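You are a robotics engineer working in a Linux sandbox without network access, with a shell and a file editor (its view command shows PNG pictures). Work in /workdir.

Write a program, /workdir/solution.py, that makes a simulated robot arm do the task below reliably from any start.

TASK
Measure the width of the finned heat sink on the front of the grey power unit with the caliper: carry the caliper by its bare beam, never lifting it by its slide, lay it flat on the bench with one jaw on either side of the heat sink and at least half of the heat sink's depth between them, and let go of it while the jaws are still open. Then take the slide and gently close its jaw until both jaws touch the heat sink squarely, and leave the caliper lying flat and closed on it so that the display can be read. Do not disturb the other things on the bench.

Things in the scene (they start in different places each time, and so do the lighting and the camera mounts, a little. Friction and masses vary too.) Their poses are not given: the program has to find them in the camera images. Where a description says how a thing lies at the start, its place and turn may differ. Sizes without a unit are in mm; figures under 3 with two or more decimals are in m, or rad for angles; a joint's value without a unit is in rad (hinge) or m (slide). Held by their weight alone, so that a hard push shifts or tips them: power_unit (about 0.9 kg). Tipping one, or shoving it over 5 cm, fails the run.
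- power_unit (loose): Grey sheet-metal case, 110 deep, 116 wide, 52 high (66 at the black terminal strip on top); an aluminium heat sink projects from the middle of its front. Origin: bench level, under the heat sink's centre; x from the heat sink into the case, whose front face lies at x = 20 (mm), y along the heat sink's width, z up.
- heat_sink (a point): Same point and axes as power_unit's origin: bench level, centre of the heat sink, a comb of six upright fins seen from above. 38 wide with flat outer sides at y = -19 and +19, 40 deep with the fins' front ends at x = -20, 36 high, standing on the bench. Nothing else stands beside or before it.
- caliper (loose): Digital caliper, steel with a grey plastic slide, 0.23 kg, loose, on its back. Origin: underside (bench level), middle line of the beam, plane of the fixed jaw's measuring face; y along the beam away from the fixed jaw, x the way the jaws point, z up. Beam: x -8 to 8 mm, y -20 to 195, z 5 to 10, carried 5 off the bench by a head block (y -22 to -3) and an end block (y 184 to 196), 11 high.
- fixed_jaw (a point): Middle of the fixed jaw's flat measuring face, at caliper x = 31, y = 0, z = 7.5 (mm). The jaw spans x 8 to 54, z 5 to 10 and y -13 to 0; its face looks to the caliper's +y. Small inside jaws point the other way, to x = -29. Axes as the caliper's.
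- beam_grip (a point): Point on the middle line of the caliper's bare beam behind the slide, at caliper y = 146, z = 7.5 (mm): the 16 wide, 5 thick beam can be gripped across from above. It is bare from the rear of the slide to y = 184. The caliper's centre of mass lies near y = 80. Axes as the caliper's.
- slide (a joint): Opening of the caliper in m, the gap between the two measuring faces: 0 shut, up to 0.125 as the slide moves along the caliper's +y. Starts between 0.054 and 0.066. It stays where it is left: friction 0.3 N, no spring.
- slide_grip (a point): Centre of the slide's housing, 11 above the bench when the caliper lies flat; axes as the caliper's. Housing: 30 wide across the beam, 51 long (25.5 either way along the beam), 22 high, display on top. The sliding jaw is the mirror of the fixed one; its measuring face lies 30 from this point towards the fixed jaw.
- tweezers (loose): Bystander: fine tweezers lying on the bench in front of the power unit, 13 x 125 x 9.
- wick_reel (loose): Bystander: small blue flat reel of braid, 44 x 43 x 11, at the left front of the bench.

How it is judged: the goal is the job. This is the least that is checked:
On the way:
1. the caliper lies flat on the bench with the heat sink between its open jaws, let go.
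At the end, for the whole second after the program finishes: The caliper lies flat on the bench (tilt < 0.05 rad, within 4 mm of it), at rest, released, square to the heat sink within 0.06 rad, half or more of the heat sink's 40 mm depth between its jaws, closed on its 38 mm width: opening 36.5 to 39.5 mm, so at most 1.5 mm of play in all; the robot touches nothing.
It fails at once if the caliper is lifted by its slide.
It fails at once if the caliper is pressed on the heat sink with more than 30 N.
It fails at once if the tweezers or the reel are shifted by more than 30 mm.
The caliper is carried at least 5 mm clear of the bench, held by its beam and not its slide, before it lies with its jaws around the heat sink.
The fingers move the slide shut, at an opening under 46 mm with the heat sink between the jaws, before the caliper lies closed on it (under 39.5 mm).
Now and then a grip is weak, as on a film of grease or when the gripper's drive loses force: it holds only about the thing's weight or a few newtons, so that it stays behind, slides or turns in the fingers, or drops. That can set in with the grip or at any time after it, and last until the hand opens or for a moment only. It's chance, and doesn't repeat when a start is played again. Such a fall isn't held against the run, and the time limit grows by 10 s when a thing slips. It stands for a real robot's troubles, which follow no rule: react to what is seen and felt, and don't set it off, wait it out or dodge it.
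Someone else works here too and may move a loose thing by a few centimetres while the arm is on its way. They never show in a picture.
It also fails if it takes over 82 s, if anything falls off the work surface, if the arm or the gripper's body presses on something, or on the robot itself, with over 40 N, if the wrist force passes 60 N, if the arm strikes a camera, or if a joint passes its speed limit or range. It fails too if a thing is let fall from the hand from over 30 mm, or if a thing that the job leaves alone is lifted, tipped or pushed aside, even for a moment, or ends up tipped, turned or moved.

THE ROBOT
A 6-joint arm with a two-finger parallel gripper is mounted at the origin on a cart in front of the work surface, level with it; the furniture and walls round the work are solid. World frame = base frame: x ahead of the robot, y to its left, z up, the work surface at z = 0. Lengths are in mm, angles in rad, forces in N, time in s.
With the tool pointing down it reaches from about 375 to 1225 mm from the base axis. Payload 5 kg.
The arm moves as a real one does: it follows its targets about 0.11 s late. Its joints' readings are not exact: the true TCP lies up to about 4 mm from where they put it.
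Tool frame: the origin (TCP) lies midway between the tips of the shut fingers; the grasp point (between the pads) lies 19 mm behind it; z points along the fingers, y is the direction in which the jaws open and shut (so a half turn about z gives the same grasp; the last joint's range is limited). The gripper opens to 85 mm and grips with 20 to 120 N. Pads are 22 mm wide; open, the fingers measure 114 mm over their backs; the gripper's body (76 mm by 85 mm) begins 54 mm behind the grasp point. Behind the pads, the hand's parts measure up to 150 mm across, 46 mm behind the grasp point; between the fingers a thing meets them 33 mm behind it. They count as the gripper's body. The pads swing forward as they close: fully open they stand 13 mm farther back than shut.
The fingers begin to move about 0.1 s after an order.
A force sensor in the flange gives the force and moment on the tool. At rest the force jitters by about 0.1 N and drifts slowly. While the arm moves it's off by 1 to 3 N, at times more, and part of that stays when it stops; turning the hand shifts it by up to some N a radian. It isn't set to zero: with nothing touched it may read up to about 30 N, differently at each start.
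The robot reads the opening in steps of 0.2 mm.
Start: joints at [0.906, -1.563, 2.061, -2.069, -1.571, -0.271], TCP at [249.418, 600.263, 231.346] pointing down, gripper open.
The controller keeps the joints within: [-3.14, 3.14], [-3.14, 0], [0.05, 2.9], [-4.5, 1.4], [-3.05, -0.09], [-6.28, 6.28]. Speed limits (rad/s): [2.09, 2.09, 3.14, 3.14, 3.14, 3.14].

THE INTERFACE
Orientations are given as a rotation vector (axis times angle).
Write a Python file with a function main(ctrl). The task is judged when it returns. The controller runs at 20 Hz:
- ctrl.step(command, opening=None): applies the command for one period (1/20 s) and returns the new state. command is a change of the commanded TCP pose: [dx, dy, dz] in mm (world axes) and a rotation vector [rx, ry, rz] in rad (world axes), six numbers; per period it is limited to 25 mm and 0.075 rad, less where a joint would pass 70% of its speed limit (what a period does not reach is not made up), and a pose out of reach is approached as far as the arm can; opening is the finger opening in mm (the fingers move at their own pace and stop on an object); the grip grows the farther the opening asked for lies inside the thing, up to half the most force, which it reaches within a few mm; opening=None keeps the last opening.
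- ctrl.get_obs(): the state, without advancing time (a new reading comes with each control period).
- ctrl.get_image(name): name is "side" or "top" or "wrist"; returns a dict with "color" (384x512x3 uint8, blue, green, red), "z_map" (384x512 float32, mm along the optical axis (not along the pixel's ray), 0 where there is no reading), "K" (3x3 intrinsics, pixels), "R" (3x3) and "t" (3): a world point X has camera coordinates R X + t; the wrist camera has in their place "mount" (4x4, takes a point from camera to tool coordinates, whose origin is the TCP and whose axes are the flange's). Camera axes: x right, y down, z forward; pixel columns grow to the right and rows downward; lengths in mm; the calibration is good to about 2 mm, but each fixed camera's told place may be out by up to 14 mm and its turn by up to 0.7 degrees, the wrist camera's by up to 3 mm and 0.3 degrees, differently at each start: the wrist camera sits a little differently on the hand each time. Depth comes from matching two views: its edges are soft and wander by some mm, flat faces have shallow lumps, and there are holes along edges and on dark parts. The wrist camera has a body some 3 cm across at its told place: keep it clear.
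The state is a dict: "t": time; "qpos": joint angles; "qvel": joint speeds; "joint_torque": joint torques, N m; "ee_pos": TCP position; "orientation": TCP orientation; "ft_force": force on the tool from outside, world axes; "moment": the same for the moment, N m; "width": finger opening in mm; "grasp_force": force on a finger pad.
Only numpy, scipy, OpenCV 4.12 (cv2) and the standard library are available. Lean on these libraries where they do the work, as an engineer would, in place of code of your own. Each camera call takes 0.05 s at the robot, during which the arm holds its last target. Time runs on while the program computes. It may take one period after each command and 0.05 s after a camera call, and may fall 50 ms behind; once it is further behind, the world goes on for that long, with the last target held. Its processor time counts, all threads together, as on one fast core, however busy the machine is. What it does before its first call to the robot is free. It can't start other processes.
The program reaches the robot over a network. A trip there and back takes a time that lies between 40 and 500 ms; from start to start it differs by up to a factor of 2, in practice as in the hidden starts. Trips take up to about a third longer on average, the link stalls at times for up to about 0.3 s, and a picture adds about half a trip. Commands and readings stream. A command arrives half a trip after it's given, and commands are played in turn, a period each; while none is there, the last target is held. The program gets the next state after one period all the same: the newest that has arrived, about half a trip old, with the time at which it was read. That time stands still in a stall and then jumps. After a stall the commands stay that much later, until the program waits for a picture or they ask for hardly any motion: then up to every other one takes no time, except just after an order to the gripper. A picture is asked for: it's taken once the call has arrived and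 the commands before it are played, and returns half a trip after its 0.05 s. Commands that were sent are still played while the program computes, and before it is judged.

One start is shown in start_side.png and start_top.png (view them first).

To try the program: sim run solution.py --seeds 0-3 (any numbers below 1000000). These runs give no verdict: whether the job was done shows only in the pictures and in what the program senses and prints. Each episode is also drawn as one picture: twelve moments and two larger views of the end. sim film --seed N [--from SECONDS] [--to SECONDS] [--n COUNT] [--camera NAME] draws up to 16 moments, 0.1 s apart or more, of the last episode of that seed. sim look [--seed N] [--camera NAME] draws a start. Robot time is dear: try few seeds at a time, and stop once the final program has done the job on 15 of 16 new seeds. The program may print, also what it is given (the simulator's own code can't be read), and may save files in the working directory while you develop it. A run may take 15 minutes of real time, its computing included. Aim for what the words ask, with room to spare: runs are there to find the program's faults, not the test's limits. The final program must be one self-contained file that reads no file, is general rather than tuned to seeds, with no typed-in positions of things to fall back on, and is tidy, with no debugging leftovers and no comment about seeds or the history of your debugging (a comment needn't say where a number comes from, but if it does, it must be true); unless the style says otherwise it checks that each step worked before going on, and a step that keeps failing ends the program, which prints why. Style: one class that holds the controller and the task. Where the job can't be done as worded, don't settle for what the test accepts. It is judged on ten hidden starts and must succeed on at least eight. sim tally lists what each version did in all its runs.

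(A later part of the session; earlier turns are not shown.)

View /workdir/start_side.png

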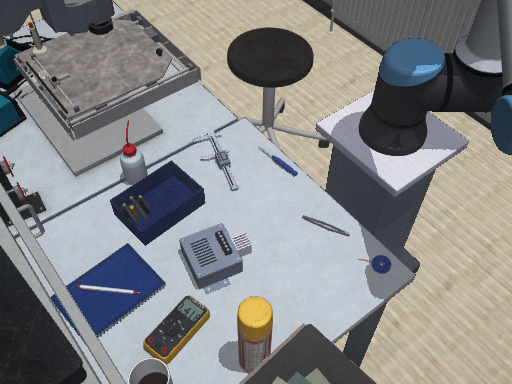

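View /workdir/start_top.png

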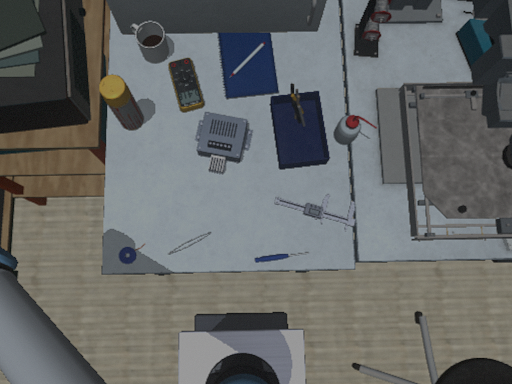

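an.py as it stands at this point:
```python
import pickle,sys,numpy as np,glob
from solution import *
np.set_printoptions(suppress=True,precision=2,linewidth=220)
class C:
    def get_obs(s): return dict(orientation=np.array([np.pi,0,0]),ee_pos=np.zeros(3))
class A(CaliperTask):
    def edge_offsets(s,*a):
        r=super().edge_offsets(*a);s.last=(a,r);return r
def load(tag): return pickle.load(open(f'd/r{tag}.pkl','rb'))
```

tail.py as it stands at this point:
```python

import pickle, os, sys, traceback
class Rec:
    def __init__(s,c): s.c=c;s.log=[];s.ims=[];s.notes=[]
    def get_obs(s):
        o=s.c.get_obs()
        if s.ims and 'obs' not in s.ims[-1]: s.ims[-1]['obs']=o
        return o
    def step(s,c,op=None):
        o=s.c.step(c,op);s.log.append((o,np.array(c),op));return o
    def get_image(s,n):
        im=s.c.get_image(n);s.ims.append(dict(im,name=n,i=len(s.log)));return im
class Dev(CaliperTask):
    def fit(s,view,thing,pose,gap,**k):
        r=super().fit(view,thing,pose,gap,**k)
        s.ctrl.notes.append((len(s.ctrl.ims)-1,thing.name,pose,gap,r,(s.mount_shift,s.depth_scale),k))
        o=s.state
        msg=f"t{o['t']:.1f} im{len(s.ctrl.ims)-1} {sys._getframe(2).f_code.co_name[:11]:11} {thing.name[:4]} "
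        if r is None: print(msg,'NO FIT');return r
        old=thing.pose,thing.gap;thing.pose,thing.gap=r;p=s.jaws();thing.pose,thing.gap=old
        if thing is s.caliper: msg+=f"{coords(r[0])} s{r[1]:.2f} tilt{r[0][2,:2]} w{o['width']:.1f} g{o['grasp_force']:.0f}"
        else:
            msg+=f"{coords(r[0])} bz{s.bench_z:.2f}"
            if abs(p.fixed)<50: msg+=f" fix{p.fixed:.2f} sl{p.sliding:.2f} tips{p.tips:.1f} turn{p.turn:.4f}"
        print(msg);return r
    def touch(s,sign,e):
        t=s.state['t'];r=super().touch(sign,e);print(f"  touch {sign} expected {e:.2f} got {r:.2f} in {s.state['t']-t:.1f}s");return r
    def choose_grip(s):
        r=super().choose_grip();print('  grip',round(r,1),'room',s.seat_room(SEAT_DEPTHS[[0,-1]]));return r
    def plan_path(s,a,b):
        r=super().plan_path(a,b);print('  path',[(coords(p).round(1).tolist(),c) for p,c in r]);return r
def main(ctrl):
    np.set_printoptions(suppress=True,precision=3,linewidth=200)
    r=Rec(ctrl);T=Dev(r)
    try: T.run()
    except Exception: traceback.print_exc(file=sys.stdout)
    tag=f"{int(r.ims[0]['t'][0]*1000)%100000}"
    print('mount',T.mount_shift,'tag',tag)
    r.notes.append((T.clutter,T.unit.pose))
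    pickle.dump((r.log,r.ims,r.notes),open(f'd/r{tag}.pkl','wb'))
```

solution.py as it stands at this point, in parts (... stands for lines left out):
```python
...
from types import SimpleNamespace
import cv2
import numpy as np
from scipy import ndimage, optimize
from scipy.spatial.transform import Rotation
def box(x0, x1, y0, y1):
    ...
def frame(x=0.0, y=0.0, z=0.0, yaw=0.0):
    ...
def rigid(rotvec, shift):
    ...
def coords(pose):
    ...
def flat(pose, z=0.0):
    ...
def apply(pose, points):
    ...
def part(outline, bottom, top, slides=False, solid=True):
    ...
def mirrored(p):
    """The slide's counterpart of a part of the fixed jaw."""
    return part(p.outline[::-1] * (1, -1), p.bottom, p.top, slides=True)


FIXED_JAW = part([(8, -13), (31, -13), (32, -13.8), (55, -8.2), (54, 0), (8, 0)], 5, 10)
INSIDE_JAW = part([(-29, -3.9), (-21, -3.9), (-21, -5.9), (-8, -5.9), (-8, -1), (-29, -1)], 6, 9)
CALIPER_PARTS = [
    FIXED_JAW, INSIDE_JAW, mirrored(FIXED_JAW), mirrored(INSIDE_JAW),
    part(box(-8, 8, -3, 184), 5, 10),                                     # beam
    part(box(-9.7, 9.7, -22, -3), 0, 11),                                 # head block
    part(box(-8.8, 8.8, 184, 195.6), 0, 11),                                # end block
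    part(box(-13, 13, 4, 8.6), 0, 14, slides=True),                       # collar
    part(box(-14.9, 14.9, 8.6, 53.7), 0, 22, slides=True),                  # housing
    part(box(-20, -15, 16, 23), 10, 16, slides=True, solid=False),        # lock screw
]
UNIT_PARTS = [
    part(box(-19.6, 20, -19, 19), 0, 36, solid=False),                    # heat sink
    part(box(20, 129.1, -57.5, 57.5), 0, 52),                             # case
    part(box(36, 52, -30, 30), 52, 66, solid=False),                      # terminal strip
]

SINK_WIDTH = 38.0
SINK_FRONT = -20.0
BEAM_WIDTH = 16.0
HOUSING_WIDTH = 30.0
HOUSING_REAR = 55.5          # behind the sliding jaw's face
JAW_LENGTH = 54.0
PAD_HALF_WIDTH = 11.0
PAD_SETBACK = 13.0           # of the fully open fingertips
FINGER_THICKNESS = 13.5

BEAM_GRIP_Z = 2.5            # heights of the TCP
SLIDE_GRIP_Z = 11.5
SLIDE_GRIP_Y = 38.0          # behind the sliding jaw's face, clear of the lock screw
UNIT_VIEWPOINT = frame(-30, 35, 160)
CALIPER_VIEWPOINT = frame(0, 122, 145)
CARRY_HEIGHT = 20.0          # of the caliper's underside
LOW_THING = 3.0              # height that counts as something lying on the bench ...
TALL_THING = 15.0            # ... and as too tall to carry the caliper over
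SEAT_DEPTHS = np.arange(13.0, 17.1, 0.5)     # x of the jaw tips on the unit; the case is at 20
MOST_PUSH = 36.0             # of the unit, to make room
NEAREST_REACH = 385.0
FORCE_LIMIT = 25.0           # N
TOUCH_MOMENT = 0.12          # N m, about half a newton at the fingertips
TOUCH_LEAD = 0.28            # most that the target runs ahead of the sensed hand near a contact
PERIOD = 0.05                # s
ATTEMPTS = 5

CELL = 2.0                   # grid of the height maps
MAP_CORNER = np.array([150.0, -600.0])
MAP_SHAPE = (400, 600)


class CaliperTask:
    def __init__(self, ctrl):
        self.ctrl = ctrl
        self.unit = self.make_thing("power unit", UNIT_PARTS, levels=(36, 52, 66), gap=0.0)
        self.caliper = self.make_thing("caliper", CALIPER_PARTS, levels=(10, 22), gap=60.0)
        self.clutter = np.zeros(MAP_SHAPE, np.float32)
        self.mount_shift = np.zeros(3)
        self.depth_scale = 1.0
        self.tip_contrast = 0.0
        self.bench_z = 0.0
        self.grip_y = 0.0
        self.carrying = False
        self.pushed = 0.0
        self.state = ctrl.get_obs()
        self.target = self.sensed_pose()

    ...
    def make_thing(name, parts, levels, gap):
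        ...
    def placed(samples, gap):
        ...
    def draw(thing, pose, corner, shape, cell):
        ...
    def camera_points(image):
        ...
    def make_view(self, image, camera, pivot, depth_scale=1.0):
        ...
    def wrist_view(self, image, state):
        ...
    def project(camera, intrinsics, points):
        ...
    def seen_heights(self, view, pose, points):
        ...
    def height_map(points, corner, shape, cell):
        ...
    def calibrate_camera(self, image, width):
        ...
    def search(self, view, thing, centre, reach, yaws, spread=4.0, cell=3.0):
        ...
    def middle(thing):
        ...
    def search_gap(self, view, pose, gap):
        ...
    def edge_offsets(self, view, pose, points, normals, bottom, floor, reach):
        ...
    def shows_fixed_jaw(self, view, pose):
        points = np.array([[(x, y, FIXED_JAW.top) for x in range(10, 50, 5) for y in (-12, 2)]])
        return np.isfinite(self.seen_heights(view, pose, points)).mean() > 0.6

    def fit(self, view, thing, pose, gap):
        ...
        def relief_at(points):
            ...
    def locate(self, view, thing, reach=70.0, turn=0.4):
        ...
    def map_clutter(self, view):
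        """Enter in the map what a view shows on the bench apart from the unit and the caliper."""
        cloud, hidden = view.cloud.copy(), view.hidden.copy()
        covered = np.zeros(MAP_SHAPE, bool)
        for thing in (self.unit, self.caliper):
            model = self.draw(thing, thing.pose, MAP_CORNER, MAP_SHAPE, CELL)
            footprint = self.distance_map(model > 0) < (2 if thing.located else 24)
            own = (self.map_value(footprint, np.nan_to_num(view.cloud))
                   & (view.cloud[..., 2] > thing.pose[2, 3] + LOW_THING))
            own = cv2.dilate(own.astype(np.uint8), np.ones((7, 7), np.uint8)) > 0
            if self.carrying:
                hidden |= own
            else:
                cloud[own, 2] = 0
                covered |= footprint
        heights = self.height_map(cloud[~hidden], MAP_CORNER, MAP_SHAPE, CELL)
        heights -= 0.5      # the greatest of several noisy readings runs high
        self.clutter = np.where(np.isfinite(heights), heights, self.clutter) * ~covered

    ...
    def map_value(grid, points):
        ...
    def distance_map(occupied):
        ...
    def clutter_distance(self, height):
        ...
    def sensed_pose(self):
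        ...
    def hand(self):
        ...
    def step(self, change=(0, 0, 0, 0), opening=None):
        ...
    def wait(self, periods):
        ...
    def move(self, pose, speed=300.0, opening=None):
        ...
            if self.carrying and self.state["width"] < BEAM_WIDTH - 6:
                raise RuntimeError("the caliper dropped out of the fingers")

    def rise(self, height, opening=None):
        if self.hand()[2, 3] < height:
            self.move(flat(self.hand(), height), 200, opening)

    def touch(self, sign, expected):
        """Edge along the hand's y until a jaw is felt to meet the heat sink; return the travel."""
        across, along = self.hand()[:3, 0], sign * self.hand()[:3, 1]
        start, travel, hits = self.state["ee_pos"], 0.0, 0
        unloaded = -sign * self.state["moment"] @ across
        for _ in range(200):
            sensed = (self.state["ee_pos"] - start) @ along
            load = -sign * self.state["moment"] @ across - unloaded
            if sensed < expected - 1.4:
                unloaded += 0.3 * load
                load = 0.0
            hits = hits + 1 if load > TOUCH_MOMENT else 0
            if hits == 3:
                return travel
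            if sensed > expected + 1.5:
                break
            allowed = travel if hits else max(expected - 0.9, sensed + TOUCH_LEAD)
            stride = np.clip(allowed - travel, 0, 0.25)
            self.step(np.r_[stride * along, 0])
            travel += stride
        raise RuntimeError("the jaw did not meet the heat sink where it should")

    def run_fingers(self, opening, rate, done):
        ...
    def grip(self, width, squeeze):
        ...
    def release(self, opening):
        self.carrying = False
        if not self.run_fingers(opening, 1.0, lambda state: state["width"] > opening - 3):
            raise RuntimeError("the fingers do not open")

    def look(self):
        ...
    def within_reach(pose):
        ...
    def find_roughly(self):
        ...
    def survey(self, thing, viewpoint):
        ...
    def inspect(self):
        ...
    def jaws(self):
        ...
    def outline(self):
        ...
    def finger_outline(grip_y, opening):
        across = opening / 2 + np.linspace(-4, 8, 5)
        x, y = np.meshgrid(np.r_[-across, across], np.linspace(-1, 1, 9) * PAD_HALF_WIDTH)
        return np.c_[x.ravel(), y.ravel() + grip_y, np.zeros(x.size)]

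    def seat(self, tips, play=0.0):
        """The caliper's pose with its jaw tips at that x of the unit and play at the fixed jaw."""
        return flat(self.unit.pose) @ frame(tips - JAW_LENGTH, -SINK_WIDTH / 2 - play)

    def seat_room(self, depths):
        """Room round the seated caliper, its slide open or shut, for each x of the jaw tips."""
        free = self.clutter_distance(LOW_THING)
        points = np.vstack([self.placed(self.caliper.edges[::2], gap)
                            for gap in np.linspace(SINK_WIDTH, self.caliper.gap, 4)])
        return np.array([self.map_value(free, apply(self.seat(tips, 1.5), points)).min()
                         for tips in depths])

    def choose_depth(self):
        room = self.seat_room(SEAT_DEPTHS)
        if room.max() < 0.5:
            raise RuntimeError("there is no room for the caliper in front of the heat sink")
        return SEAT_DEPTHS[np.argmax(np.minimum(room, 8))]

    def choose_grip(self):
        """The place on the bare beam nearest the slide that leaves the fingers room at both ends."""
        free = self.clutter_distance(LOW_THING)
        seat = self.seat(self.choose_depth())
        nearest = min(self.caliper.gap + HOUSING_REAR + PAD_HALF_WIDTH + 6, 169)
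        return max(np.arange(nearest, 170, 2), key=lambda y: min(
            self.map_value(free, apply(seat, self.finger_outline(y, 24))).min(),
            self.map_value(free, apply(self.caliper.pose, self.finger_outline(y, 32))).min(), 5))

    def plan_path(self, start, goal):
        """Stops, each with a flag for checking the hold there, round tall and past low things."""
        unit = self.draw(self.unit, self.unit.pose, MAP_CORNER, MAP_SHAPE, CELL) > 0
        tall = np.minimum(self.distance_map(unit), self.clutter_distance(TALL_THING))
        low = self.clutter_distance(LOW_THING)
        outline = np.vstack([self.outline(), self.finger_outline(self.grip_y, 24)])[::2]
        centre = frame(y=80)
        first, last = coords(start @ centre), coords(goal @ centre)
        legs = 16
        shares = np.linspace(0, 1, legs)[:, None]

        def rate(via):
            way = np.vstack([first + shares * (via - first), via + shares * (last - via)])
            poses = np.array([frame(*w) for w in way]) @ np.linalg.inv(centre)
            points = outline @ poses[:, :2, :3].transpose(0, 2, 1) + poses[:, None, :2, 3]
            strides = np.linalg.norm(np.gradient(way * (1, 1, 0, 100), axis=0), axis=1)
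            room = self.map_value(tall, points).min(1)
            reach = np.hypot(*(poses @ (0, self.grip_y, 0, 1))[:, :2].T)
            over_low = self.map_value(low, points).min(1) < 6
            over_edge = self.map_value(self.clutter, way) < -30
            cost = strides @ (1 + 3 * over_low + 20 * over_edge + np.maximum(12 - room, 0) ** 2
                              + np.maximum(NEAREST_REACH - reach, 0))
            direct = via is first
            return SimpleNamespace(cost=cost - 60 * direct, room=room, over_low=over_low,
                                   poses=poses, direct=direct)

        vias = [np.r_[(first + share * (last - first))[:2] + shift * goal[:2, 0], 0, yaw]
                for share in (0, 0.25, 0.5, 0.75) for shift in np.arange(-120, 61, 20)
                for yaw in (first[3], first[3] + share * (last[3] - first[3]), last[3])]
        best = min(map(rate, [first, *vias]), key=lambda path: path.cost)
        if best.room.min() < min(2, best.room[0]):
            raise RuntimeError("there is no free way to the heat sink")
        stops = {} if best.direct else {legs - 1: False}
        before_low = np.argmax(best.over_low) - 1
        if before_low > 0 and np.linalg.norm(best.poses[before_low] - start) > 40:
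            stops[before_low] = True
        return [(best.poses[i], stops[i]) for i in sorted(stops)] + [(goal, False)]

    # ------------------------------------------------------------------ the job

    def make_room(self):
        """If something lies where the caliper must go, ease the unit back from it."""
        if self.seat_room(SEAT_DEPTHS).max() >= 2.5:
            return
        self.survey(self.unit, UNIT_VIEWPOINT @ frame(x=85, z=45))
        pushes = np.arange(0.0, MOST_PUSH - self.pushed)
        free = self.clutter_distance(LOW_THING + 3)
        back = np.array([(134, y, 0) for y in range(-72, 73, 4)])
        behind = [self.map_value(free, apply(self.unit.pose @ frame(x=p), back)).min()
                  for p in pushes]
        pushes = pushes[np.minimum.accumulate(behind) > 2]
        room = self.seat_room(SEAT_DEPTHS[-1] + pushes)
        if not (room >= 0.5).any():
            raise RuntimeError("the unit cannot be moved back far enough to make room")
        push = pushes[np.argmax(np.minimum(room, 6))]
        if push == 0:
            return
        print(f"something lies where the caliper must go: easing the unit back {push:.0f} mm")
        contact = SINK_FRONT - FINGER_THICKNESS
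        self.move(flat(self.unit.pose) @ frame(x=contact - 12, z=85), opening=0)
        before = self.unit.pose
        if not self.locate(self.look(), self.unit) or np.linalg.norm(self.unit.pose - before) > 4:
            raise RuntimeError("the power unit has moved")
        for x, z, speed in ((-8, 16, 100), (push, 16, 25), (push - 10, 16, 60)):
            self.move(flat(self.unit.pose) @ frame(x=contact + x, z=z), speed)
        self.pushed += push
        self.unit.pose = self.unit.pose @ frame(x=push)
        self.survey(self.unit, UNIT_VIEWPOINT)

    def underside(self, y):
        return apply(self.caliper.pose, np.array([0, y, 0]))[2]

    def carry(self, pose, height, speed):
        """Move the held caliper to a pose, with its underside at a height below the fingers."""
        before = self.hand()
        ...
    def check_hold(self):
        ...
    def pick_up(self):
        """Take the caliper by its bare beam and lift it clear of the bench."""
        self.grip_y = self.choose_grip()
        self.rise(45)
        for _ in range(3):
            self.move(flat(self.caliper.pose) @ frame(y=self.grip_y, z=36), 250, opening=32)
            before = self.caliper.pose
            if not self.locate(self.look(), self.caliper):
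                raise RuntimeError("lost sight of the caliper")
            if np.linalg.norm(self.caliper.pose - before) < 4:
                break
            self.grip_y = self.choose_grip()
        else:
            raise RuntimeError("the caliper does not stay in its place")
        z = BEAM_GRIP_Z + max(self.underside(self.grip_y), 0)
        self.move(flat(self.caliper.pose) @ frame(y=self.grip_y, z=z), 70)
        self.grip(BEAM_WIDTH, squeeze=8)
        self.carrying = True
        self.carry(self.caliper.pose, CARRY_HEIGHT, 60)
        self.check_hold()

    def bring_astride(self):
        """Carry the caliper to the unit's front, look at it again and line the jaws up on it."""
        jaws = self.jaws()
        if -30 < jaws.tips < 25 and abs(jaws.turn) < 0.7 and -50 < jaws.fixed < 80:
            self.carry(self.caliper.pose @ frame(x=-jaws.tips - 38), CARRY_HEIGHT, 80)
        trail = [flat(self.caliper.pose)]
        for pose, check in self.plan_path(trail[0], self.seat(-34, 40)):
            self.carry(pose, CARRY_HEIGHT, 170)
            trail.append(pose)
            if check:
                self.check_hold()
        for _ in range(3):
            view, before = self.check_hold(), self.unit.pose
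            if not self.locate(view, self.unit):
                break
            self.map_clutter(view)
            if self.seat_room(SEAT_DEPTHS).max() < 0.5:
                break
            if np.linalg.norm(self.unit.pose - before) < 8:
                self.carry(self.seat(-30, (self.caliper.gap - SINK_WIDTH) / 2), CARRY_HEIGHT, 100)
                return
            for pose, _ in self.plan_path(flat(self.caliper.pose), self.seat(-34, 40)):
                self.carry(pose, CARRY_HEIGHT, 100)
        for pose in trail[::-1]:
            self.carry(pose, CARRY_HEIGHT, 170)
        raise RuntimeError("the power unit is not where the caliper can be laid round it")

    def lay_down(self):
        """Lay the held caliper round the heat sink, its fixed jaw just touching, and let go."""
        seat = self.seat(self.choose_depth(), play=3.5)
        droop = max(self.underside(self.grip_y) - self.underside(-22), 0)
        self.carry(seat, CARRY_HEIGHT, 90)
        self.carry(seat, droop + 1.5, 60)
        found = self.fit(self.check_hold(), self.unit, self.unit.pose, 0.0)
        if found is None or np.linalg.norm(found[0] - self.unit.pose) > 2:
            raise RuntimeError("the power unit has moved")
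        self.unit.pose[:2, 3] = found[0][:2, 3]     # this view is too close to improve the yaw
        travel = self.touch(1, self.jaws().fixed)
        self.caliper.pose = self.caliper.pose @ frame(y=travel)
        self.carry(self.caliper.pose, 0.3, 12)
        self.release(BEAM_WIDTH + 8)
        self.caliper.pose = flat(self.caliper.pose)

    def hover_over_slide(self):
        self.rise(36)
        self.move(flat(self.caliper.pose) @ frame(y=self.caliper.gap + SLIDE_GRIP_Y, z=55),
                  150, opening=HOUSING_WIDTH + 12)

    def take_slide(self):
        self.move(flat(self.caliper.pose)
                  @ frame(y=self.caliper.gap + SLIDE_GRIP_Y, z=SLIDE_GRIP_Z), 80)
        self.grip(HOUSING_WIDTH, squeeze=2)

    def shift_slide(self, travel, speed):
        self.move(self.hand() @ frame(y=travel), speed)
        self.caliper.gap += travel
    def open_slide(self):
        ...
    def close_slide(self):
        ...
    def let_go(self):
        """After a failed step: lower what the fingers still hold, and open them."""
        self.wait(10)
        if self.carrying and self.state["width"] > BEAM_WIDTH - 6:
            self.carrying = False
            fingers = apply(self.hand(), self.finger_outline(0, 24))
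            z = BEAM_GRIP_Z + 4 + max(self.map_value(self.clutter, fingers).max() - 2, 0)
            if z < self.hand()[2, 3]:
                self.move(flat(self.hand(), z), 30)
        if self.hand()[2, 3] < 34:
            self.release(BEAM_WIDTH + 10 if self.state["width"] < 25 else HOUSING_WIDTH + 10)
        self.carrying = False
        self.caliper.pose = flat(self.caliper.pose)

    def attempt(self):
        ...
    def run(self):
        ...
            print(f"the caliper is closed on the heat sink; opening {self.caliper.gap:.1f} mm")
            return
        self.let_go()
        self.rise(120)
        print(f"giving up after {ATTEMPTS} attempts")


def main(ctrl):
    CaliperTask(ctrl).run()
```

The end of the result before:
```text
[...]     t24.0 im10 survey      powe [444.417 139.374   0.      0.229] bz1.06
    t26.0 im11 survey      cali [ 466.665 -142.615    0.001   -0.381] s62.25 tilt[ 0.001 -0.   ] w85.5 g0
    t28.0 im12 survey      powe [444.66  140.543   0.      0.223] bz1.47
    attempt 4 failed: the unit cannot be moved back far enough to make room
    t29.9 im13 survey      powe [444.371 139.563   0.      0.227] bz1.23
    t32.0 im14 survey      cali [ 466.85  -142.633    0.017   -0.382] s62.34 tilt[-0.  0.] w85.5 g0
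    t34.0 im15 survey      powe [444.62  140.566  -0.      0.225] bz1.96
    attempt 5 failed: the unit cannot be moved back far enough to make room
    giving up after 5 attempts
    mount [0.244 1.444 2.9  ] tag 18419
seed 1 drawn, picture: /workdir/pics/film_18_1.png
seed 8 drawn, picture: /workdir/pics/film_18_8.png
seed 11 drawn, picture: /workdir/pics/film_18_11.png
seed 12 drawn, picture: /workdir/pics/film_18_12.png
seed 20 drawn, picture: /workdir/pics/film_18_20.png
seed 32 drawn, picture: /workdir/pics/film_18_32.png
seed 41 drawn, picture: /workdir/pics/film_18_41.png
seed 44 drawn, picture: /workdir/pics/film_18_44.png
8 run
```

```bash
cd /workdir; ls -t d | head -9; cat > t6.py <<'E'
from an import *
T=A(C());out=[]
for tag in sys.argv[1:]:
    tag,_,n=tag.partition(':')
    log,ims,notes=load(tag);T=A(C());last={}
    for x in notes[:-1]:
        i,name,pose,gap,r,ms,k=x
        if i>int(n):break
        th=T.caliper if name=='caliper' else T.unit
        if T.caliper.pose is None: T.caliper.pose=[y[2] for y in notes[:-1] if y[1]=='caliper'][0]
        if r is None: continue
        th.pose,th.gap=r;th.located=True;T.mount_shift,T.depth_scale=ms
        if ims[i]['obs']['ee_pos'][2]>100: T.map_clutter(T.wrist_view(ims[i],ims[i]['obs']));im=ims[i]
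    h=cv2.applyColorMap(np.clip((T.clutter+2)*10,0,255).astype('u1'),cv2.COLORMAP_TURBO);h=cv2.resize(h,None,fx=2,fy=2,interpolation=0)
    for P,c in((apply(T.seat(17),T.outline()),(0,0,255)),(apply(T.caliper.pose,T.outline()),(255,255,255)),(apply(T.unit.pose,T.unit.edges[:,:3]),(255,255,255))):
        for p in P:h[int(p[0]-150),int(p[1]+600)]=c
    h=h[120:620,250:1050][::-1,::-1];out.append(np.hstack([h,cv2.resize(im['color'],(666,500))]))
    print(tag,T.seat_room(np.arange(13,50,4.)))
cv2.imwrite('m.png',np.vstack(out))
E
python3 t6.py 97903:5 4457:4 18419:3; python3 - <<'E'
import os,sys;os.chdir('/workdir');sys.path.insert(0,'.')
from an import *
log,ims,notes=load(18221);print([(n[0],coords(n[2]),n[3]) for n in notes[1:3]],ims[2]['obs']['ee_pos']);cv2.imwrite('m2.png',np.hstack([ims[2]['color'],ims[0]['color']]))
E
sim film --seed 1 --from 44 --to 82 --n 16
```

View /workdir/m.png

View /workdir/m2.png

```text
r4457.pkl
r18419.pkl
r18221.pkl
r83323.pkl
r97903.pkl
r38853.pkl
r87069.pkl
r3553.pkl
r35505.pkl
97903 [ 3.    7.39 11.39 12.18 13.39 13.39 15.8  17.78 20.97 23.77]
4457 [-1.   -1.   -1.    1.    5.39  9.39 13.39 17.39 20.97 24.97]
18419 [-1. -1. -1. -1. -1. -1. -1. -1. -1. -1.]
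[(2, array([ 420.61, -240.17,    0.  ,   -0.24]), 60.0), (3, array([ 424.71, -244.74,    0.  ,   -0.19]), np.float64(60.0))] [449.8  -94.72 146.16]
picture: /workdir/pics/part_0_1.png
```

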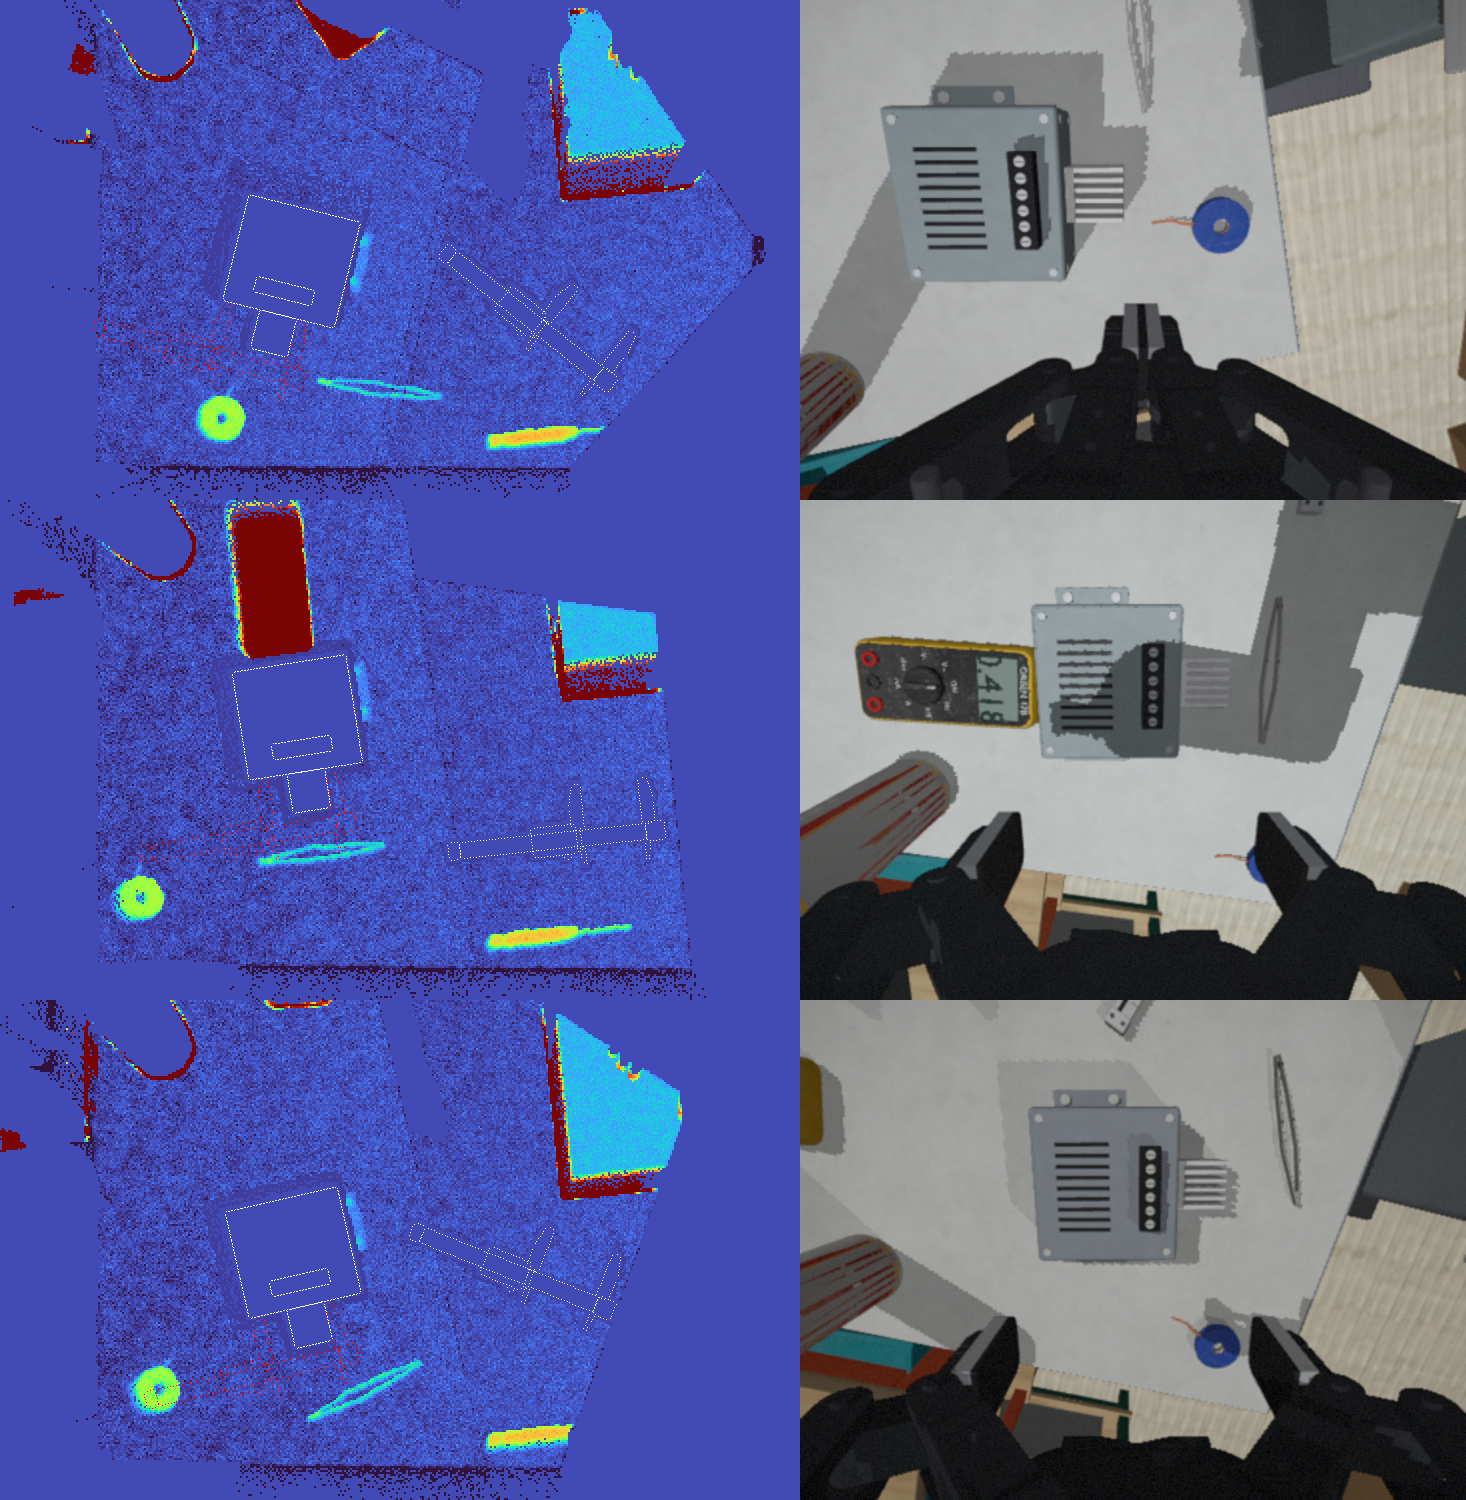

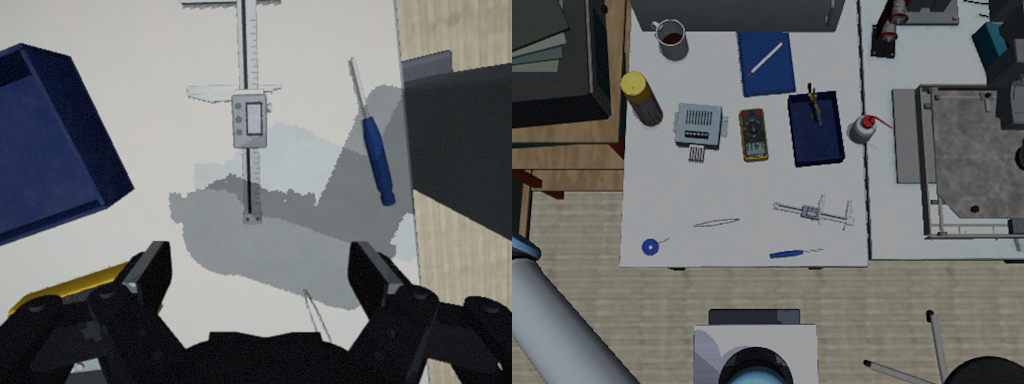

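View /workdir/pics/part_0_1.png

```bash
cd /workdir; sim film --seed 1 --from 78.5 --to 82 --n 8 --camera wrist
```

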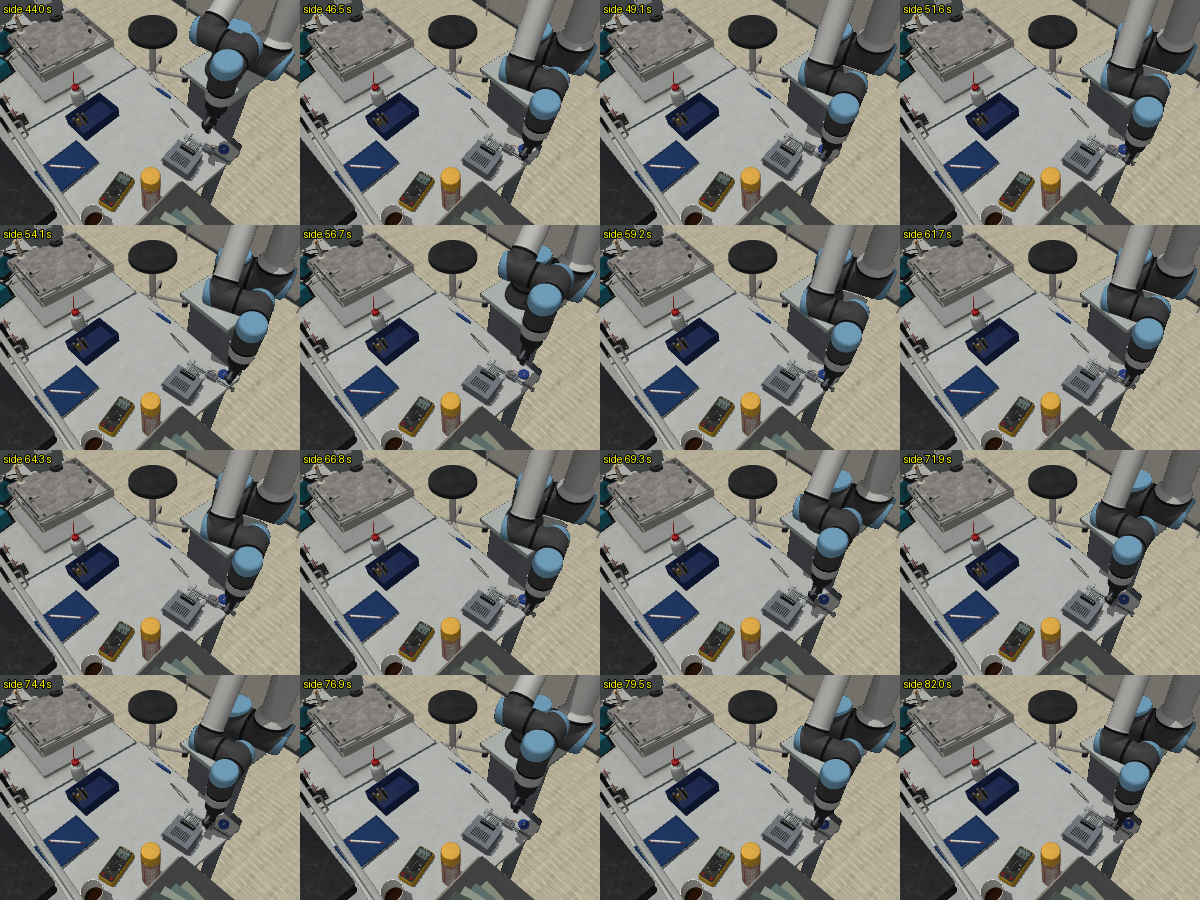

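```text
picture: /workdir/pics/part_1_1.png
```

View /workdir/pics/part_1_1.png

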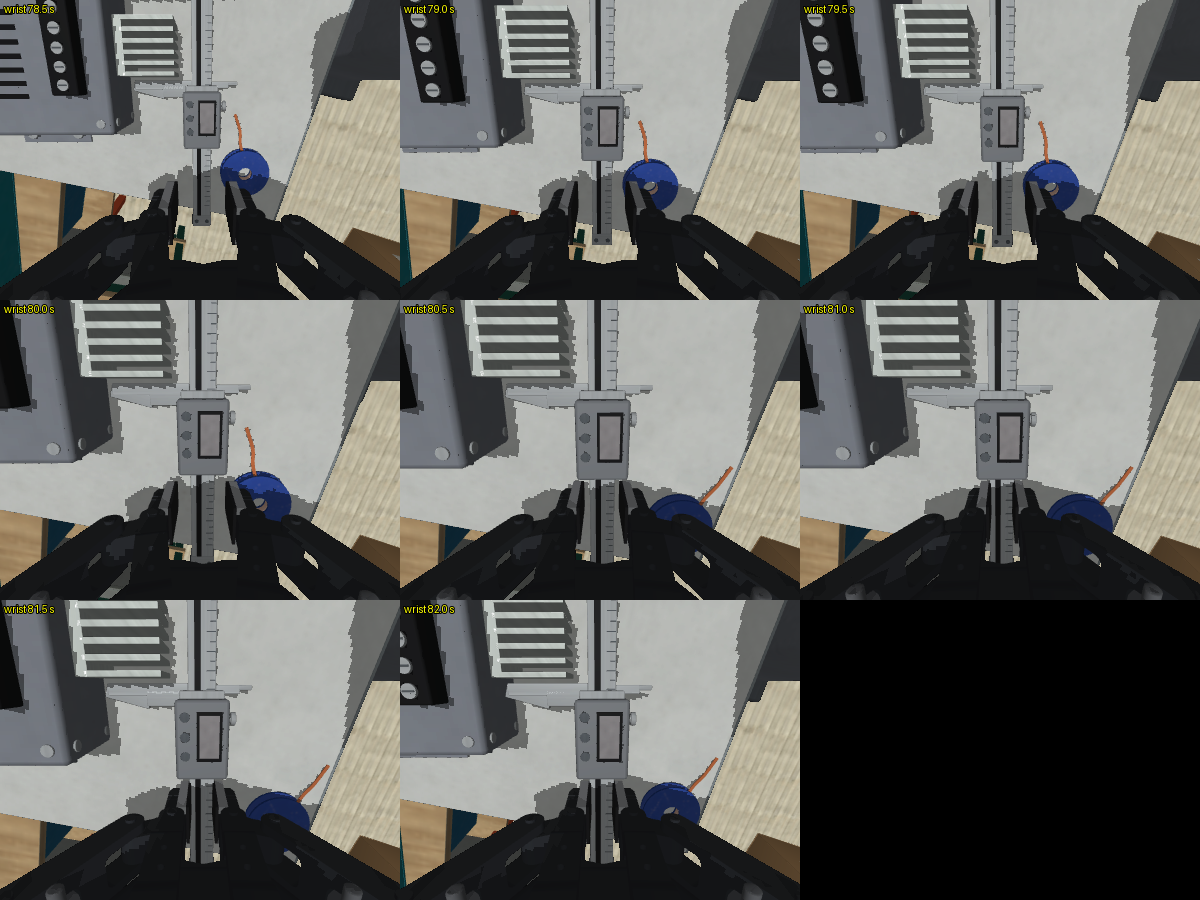

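```bash
cd /workdir; python3 - <<'E'
s=open('solution.py').read()
def rep(a,b):
    global s
    assert s.count(a)==1,(a,s.count(a))
    s=s.replace(a,b)
def between(a,b,new):
    global s
    i=s.index(a);j=s.index(b,i);s=s[:i]+new+s[j:]
rep('''# terminal strip
''','''# terminal strip
    part(box(44, 104, -74, 74), 0, 3, solid=False),                       # mounting ears
''')
rep("SINK_FRONT = -20.0\n","");rep("FINGER_THICKNESS = 13.5\n","")
rep("SLIDE_GRIP_Z = 11.5\n","SLIDE_GRIP_Z = 12.0\nSINK_GRIP_Z = 16.0\n")
rep("UNIT_VIEWPOINT = ","HEAD_PRESS = 0.022           # pitch of the hand that presses the caliper's head on the bench\nUNIT_VIEWPOINT = ")
rep("CALIPER_VIEWPOINT = frame(0, 122, 145)","CALIPER_VIEWPOINT = frame(0, 115, 145)")
rep("np.arange(13.0, 17.1, 0.5)","np.arange(13.0, 18.1, 0.5)")
rep("MOST_PUSH = 36.0             # of the unit, to make room","MOST_SHIFT = 40.0            # of any corner of the unit, to make room")
rep("NEAREST_REACH = 385.0","NEAREST_REACH = 380.0")
rep("MAP_SHAPE = (400, 600)\n","MAP_SHAPE = (400, 600)\nNO_BENCH = -40.0             # map height beyond the bench's edge\n")
rep("self.pushed = 0.0","self.pitch = 0.0\n        self.shifted = 0.0")
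rep("for y in (-12, 2)]])","for y in (-4, 2)]])")
rep('''        covered = np.zeros(MAP_SHAPE, bool)
''','''        # A ray that ends far below the bench shows that there is no bench where it crosses z = 0.
        eye, deep = view.camera[:3, 3], cloud[..., 2] < 2 * NO_BENCH
        cloud[deep] = eye + (cloud[deep] - eye) * eye[2] / (eye[2] - cloud[deep, 2:])
        cloud[deep, 2] = NO_BENCH
        covered = np.zeros(MAP_SHAPE, bool)
''')
rep("self.map_value(self.clutter, way) < -30","self.map_value(self.clutter, way) < NO_BENCH")
rep('''    def touch(self''','''    def set_pitch(self, pitch):
        """Tilt the hand about its x axis; a positive pitch lowers the camera's side."""
        if pitch != self.pitch:
            turn = (pitch - self.pitch) / 5 * self.hand()[:3, 0]
            for _ in range(5):
                self.state = self.ctrl.step([0, 0, 0, *turn])
            self.pitch = pitch

    def touch(self''')
rep('''            raise RuntimeError("the fingers do not open")
''','''            raise RuntimeError("the fingers do not open")
        self.set_pitch(0.0)
''')
rep("np.linspace(-4, 8, 5)","np.linspace(-2, 10, 5)")
between("    def seat_room(","    def choose_depth(",'''    def nearest_grip(self):
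        return min(self.caliper.gap + HOUSING_REAR + PAD_HALF_WIDTH + 6, 169)

    def seat_outline(self):
        """What the seated caliper covers as its slide closes, and the fingers that lay it down."""
        return np.vstack([self.placed(self.caliper.edges[::3], gap)
                          for gap in np.linspace(SINK_WIDTH, self.caliper.gap, 3)]
                         + [self.finger_outline(self.nearest_grip(), BEAM_WIDTH + 6)])

    def seat_room(self, depths):
        """Room round the seated caliper for each x of the jaw tips."""
        free, points = self.clutter_distance(LOW_THING), self.seat_outline()
        return np.array([self.map_value(free, apply(self.seat(tips, 1.5), points)).min()
                         for tips in depths])

''')
between("        nearest = min(self.caliper.gap + HOUSING_REAR + PAD_HALF_WIDTH + 6, 169)\n        return max","    def plan_path(",'''        places = np.arange(self.nearest_grip(), 170, 2)
        room = np.array([min(
            self.map_value(free, apply(seat, self.finger_outline(y, BEAM_WIDTH + 6))).min(),
            self.map_value(free, apply(self.caliper.pose, self.finger_outline(y, 26))).min(), 3)
            for y in places])
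        if room.max() < 0.5:
            raise RuntimeError("there is no room for the fingers beside the beam")
        return places[np.argmax(room)]

    def plan_shift(self):
        """The least shift of the unit, in its own frame, that leaves room for the caliper."""
        caliper = self.draw(self.caliper, self.caliper.pose, MAP_CORNER, MAP_SHAPE, CELL) > 0
        free = self.clutter_distance(LOW_THING)
        around = np.minimum.reduce([free, self.distance_map(caliper),
                                    self.distance_map(self.clutter < NO_BENCH)])
        unit = flat(self.unit.pose)
        shifts = np.array([frame(x + 60, y, 0, yaw) @ frame(-60) for x in range(0, 37, 2)
                           for y in range(-36, 37, 6) for yaw in np.linspace(-0.2, 0.2, 9)])

        def moved(poses, points):
            return points[:, :2] @ poses[:, :2, :2].transpose(0, 2, 1) + poses[:, None, :2, 3]

        body = self.unit.edges[::4]
        travel = np.linalg.norm(moved(shifts, body) - body[:, :2], axis=2).max(1)
        shifts, travel = (a[travel <= max(MOST_SHIFT - self.shifted, 0)] for a in (shifts, travel))
        end = moved(unit @ shifts, body)
        start = moved(unit[None], body)
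        clear = np.minimum(self.map_value(around, end), self.map_value(around, (start + end) / 2))
        seat = np.linalg.inv(unit) @ self.seat(SEAT_DEPTHS[-1], 1.5)
        room = self.map_value(free, moved(unit @ shifts @ seat, self.seat_outline())).min(1)
        usable = (room >= 0.5) & (clear >= np.minimum(self.map_value(around, start), 1)).all(1)
        if not usable.any():
            raise RuntimeError("there is no room for the caliper, and none to shift the unit to")
        turn = abs(shifts[:, 1, 0])
        merit = 4 * np.minimum(room, 7) + 3 * np.minimum(clear.min(1), 5) - travel - 40 * turn
        best = np.argmax(np.where(usable, merit, -np.inf))
        return shifts[best], travel[best]

''')
rep('''                              + np.maximum(NEAREST_REACH - reach, 0))
            direct = via is first
            return SimpleNamespace(cost=cost - 60 * direct, room=room, over_low=over_low,
                                   poses=poses, direct=direct)
''','''                              + np.maximum(NEAREST_REACH - reach, 0))
            direct = via is first
            return SimpleNamespace(cost=cost - 60 * direct, blocked=room.min() < min(3, room[0]),
                                   over_low=over_low, poses=poses, direct=direct)
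''')
rep("for share in (0, 0.25, 0.5, 0.75) for shift in np.arange(-120, 61, 20)","for share in (-0.1, 0, 0.2, 0.4, 0.6, 0.8) for shift in np.arange(-160, 61, 20)")
rep("first[3] + share * (last[3] - first[3]), last[3])]","(first[3] + last[3]) / 2, last[3])]")
rep('''key=lambda path: path.cost)
        if best.room.min() < min(2, best.room[0]):''','''key=lambda path: (path.blocked, path.cost))
        if best.blocked:''')
rep("self.finger_outline(self.grip_y, 24)])[::2]","self.finger_outline(self.grip_y, BEAM_WIDTH)])[::2]")
between("    def make_room(","    def underside(",'''    def make_room(self):
        """If something lies where the caliper must go, slide the unit a little away from it."""
        if self.seat_room(SEAT_DEPTHS).max() >= 2.5:
            return
        grip = frame(-6, 0, SINK_GRIP_Z, np.pi / 2)
        self.survey(self.unit, frame(40, 0, 170) @ grip)
        shift, travel = self.plan_shift()
        if travel < 1:
            return
        print(f"something lies where the caliper must go: sliding the unit {travel:.0f} mm")
        goal = flat(self.unit.pose) @ shift
        self.move(flat(self.unit.pose) @ frame(z=45) @ grip, opening=SINK_WIDTH + 14)
        before = self.unit.pose
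        if not self.locate(self.look(), self.unit) or np.linalg.norm(self.unit.pose - before) > 4:
            raise RuntimeError("the power unit has moved")
        self.move(flat(self.unit.pose) @ grip, 80)
        self.grip(SINK_WIDTH, squeeze=3)
        self.shifted += travel
        self.move(goal @ grip, 30)
        self.release(SINK_WIDTH + 10)
        self.unit.pose = goal
        self.survey(self.unit, UNIT_VIEWPOINT)

''')
rep("frame(y=self.grip_y, z=36), 250, opening=32)","frame(y=self.grip_y, z=36), 250, opening=26)")
rep('''        trail = [flat(self.caliper.pose)]
        for pose, check in self.plan_path(trail[0], self.seat(-34, 40)):''','''        aside = self.grip_y - 95        # brings the camera level with the heat sink
        trail = [flat(self.caliper.pose)]
        for pose, check in self.plan_path(trail[0], self.seat(-34, aside)):''')
rep("self.plan_path(flat(self.caliper.pose), self.seat(-34, 40))","self.plan_path(flat(self.caliper.pose), self.seat(-34, aside))")
rep('''        if found is None or np.linalg.norm(found[0] - self.unit.pose) > 2:
            raise RuntimeError("the power unit has moved")
        self.unit.pose[:2, 3] = found[0][:2, 3]     # this view is too close to improve the yaw
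''','''        if found is not None:       # from here the camera sees only a corner of the unit
            if np.linalg.norm(found[0] - self.unit.pose) > 3:
                raise RuntimeError("the power unit has moved")
            self.unit.pose[:2, 3] = found[0][:2, 3]
''')
rep("self.release(BEAM_WIDTH + 8)","self.release(BEAM_WIDTH + 6)")
rep('''    def take_slide(self):
''','''    def take_slide(self):
        """Grip the slide, leaning on the head so that the beam stays where it lies."""
''')
rep('''        self.grip(HOUSING_WIDTH, squeeze=2)
''','''        self.grip(HOUSING_WIDTH, squeeze=2)
        self.set_pitch(HEAD_PRESS)
''')
rep('''self.release(BEAM_WIDTH + 10 if self.state["width"] < 25 else HOUSING_WIDTH + 10)''','''self.release(max(self.state["width"], BEAM_WIDTH - 2) + 10)''')
open('solution.py','w').write(s)
t=open('tail.py').read()
t=t.replace("s.log.append((o,np.array(c),op));return o","s.log.append((o,np.array(c),op))\n        if 79<o['t']<79.3 and len(s.log)%4==0: pickle.dump((s.log,s.ims,s.notes+[None]),open(f\"d/r{int(s.ims[0]['t'][0]*1000)%100000}.pkl\",'wb'))\n        return o")
t=t.replace("def main(ctrl):","""    def plan_shift(s):
        r=super().plan_shift();print('  shift',coords(r[0]),r[1]);return r
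def main(ctrl):""")
open('tail.py','w').write(t)
E
cat > t7.py <<'E'
exec(open('t6.py').read().replace("    print(tag,T.seat_room(np.arange(13,50,4.)))","""    import time;t=time.time()
    print(tag,T.seat_room(SEAT_DEPTHS).max())
    try:
        sh,tr=T.plan_shift();print(coords(sh),tr,time.time()-t);T.unit.pose=T.unit.pose@sh;print(T.seat_room(SEAT_DEPTHS));T.grip_y=T.choose_grip();t=time.time()
        print(T.grip_y,[(coords(p),c) for p,c in T.plan_path(flat(T.caliper.pose),T.seat(-34,40))],time.time()-t)
    except RuntimeError as e: print(e)"""))
E
OMP_NUM_THREADS=1 python3 t7.py 97903:3 4457:4 18419:3 87069:3 38853:3
```

```text
97903 -1.0
[10.07 21.    0.   -0.05] 24.50395234976291 0.10982346534729004
[3.39 3.39 4.6  4.6  4.6  4.6  6.19 6.19 6.19 6.19 7.39]
there is no free way to the heat sink
4457 -1.0
[ 6.  0.  0. -0.] 6.0 0.10487604141235352
[-1. -1. -1. -1. -1. -1. -1. -1. -1. -1.  1.]
130.53316294520238 [(array([399.35, -38.36,   0.  ,   0.13]), False), (array([400.89, -16.68,   0.  ,   0.13]), True), (array([407.06,  70.09,   0.  ,   0.16]), False)] 0.1207575798034668
18419 -1.0
[  1.2  -17.92   0.     0.2 ] 22.173346047340978 0.09357643127441406
[3.39 4.6  4.6  6.19 6.19 6.19 6.19 7.79 7.79 7.79 7.79]
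135.19455214198274 [(array([ 434.54, -130.24,    0.  ,    0.02]), False), (array([394.01,  33.04,   0.  ,   0.42]), False)] 0.11930036544799805
87069 -1.0
[20.  0.  0. -0.] 20.0 0.08584713935852051
[1. 3. 3. 3. 3. 5. 5. 5. 5. 7. 7.]
129.8133044938828 [(array([ 386.94, -202.07,    0.  ,   -0.05]), False), (array([ 383.75, -171.67,    0.  ,   -0.05]), True), (array([362.99,  25.98,   0.  ,  -0.05]), False)] 0.12388992309570312
38853 -1.0
[ 8.3  11.99  0.   -0.1 ] 17.066410038463268 0.08648371696472168
[3.   3.   3.   3.   4.6  4.6  5.   5.   6.19 6.19 7.  ]
127.82213470872054 [(array([399.89, -88.17,   0.  ,  -0.07]), True), (array([393.08, -55.2 ,   0.  ,   0.04]), False), (array([374.35,  56.44,   0.  ,   0.04]), False)] 0.11879515647888184
```

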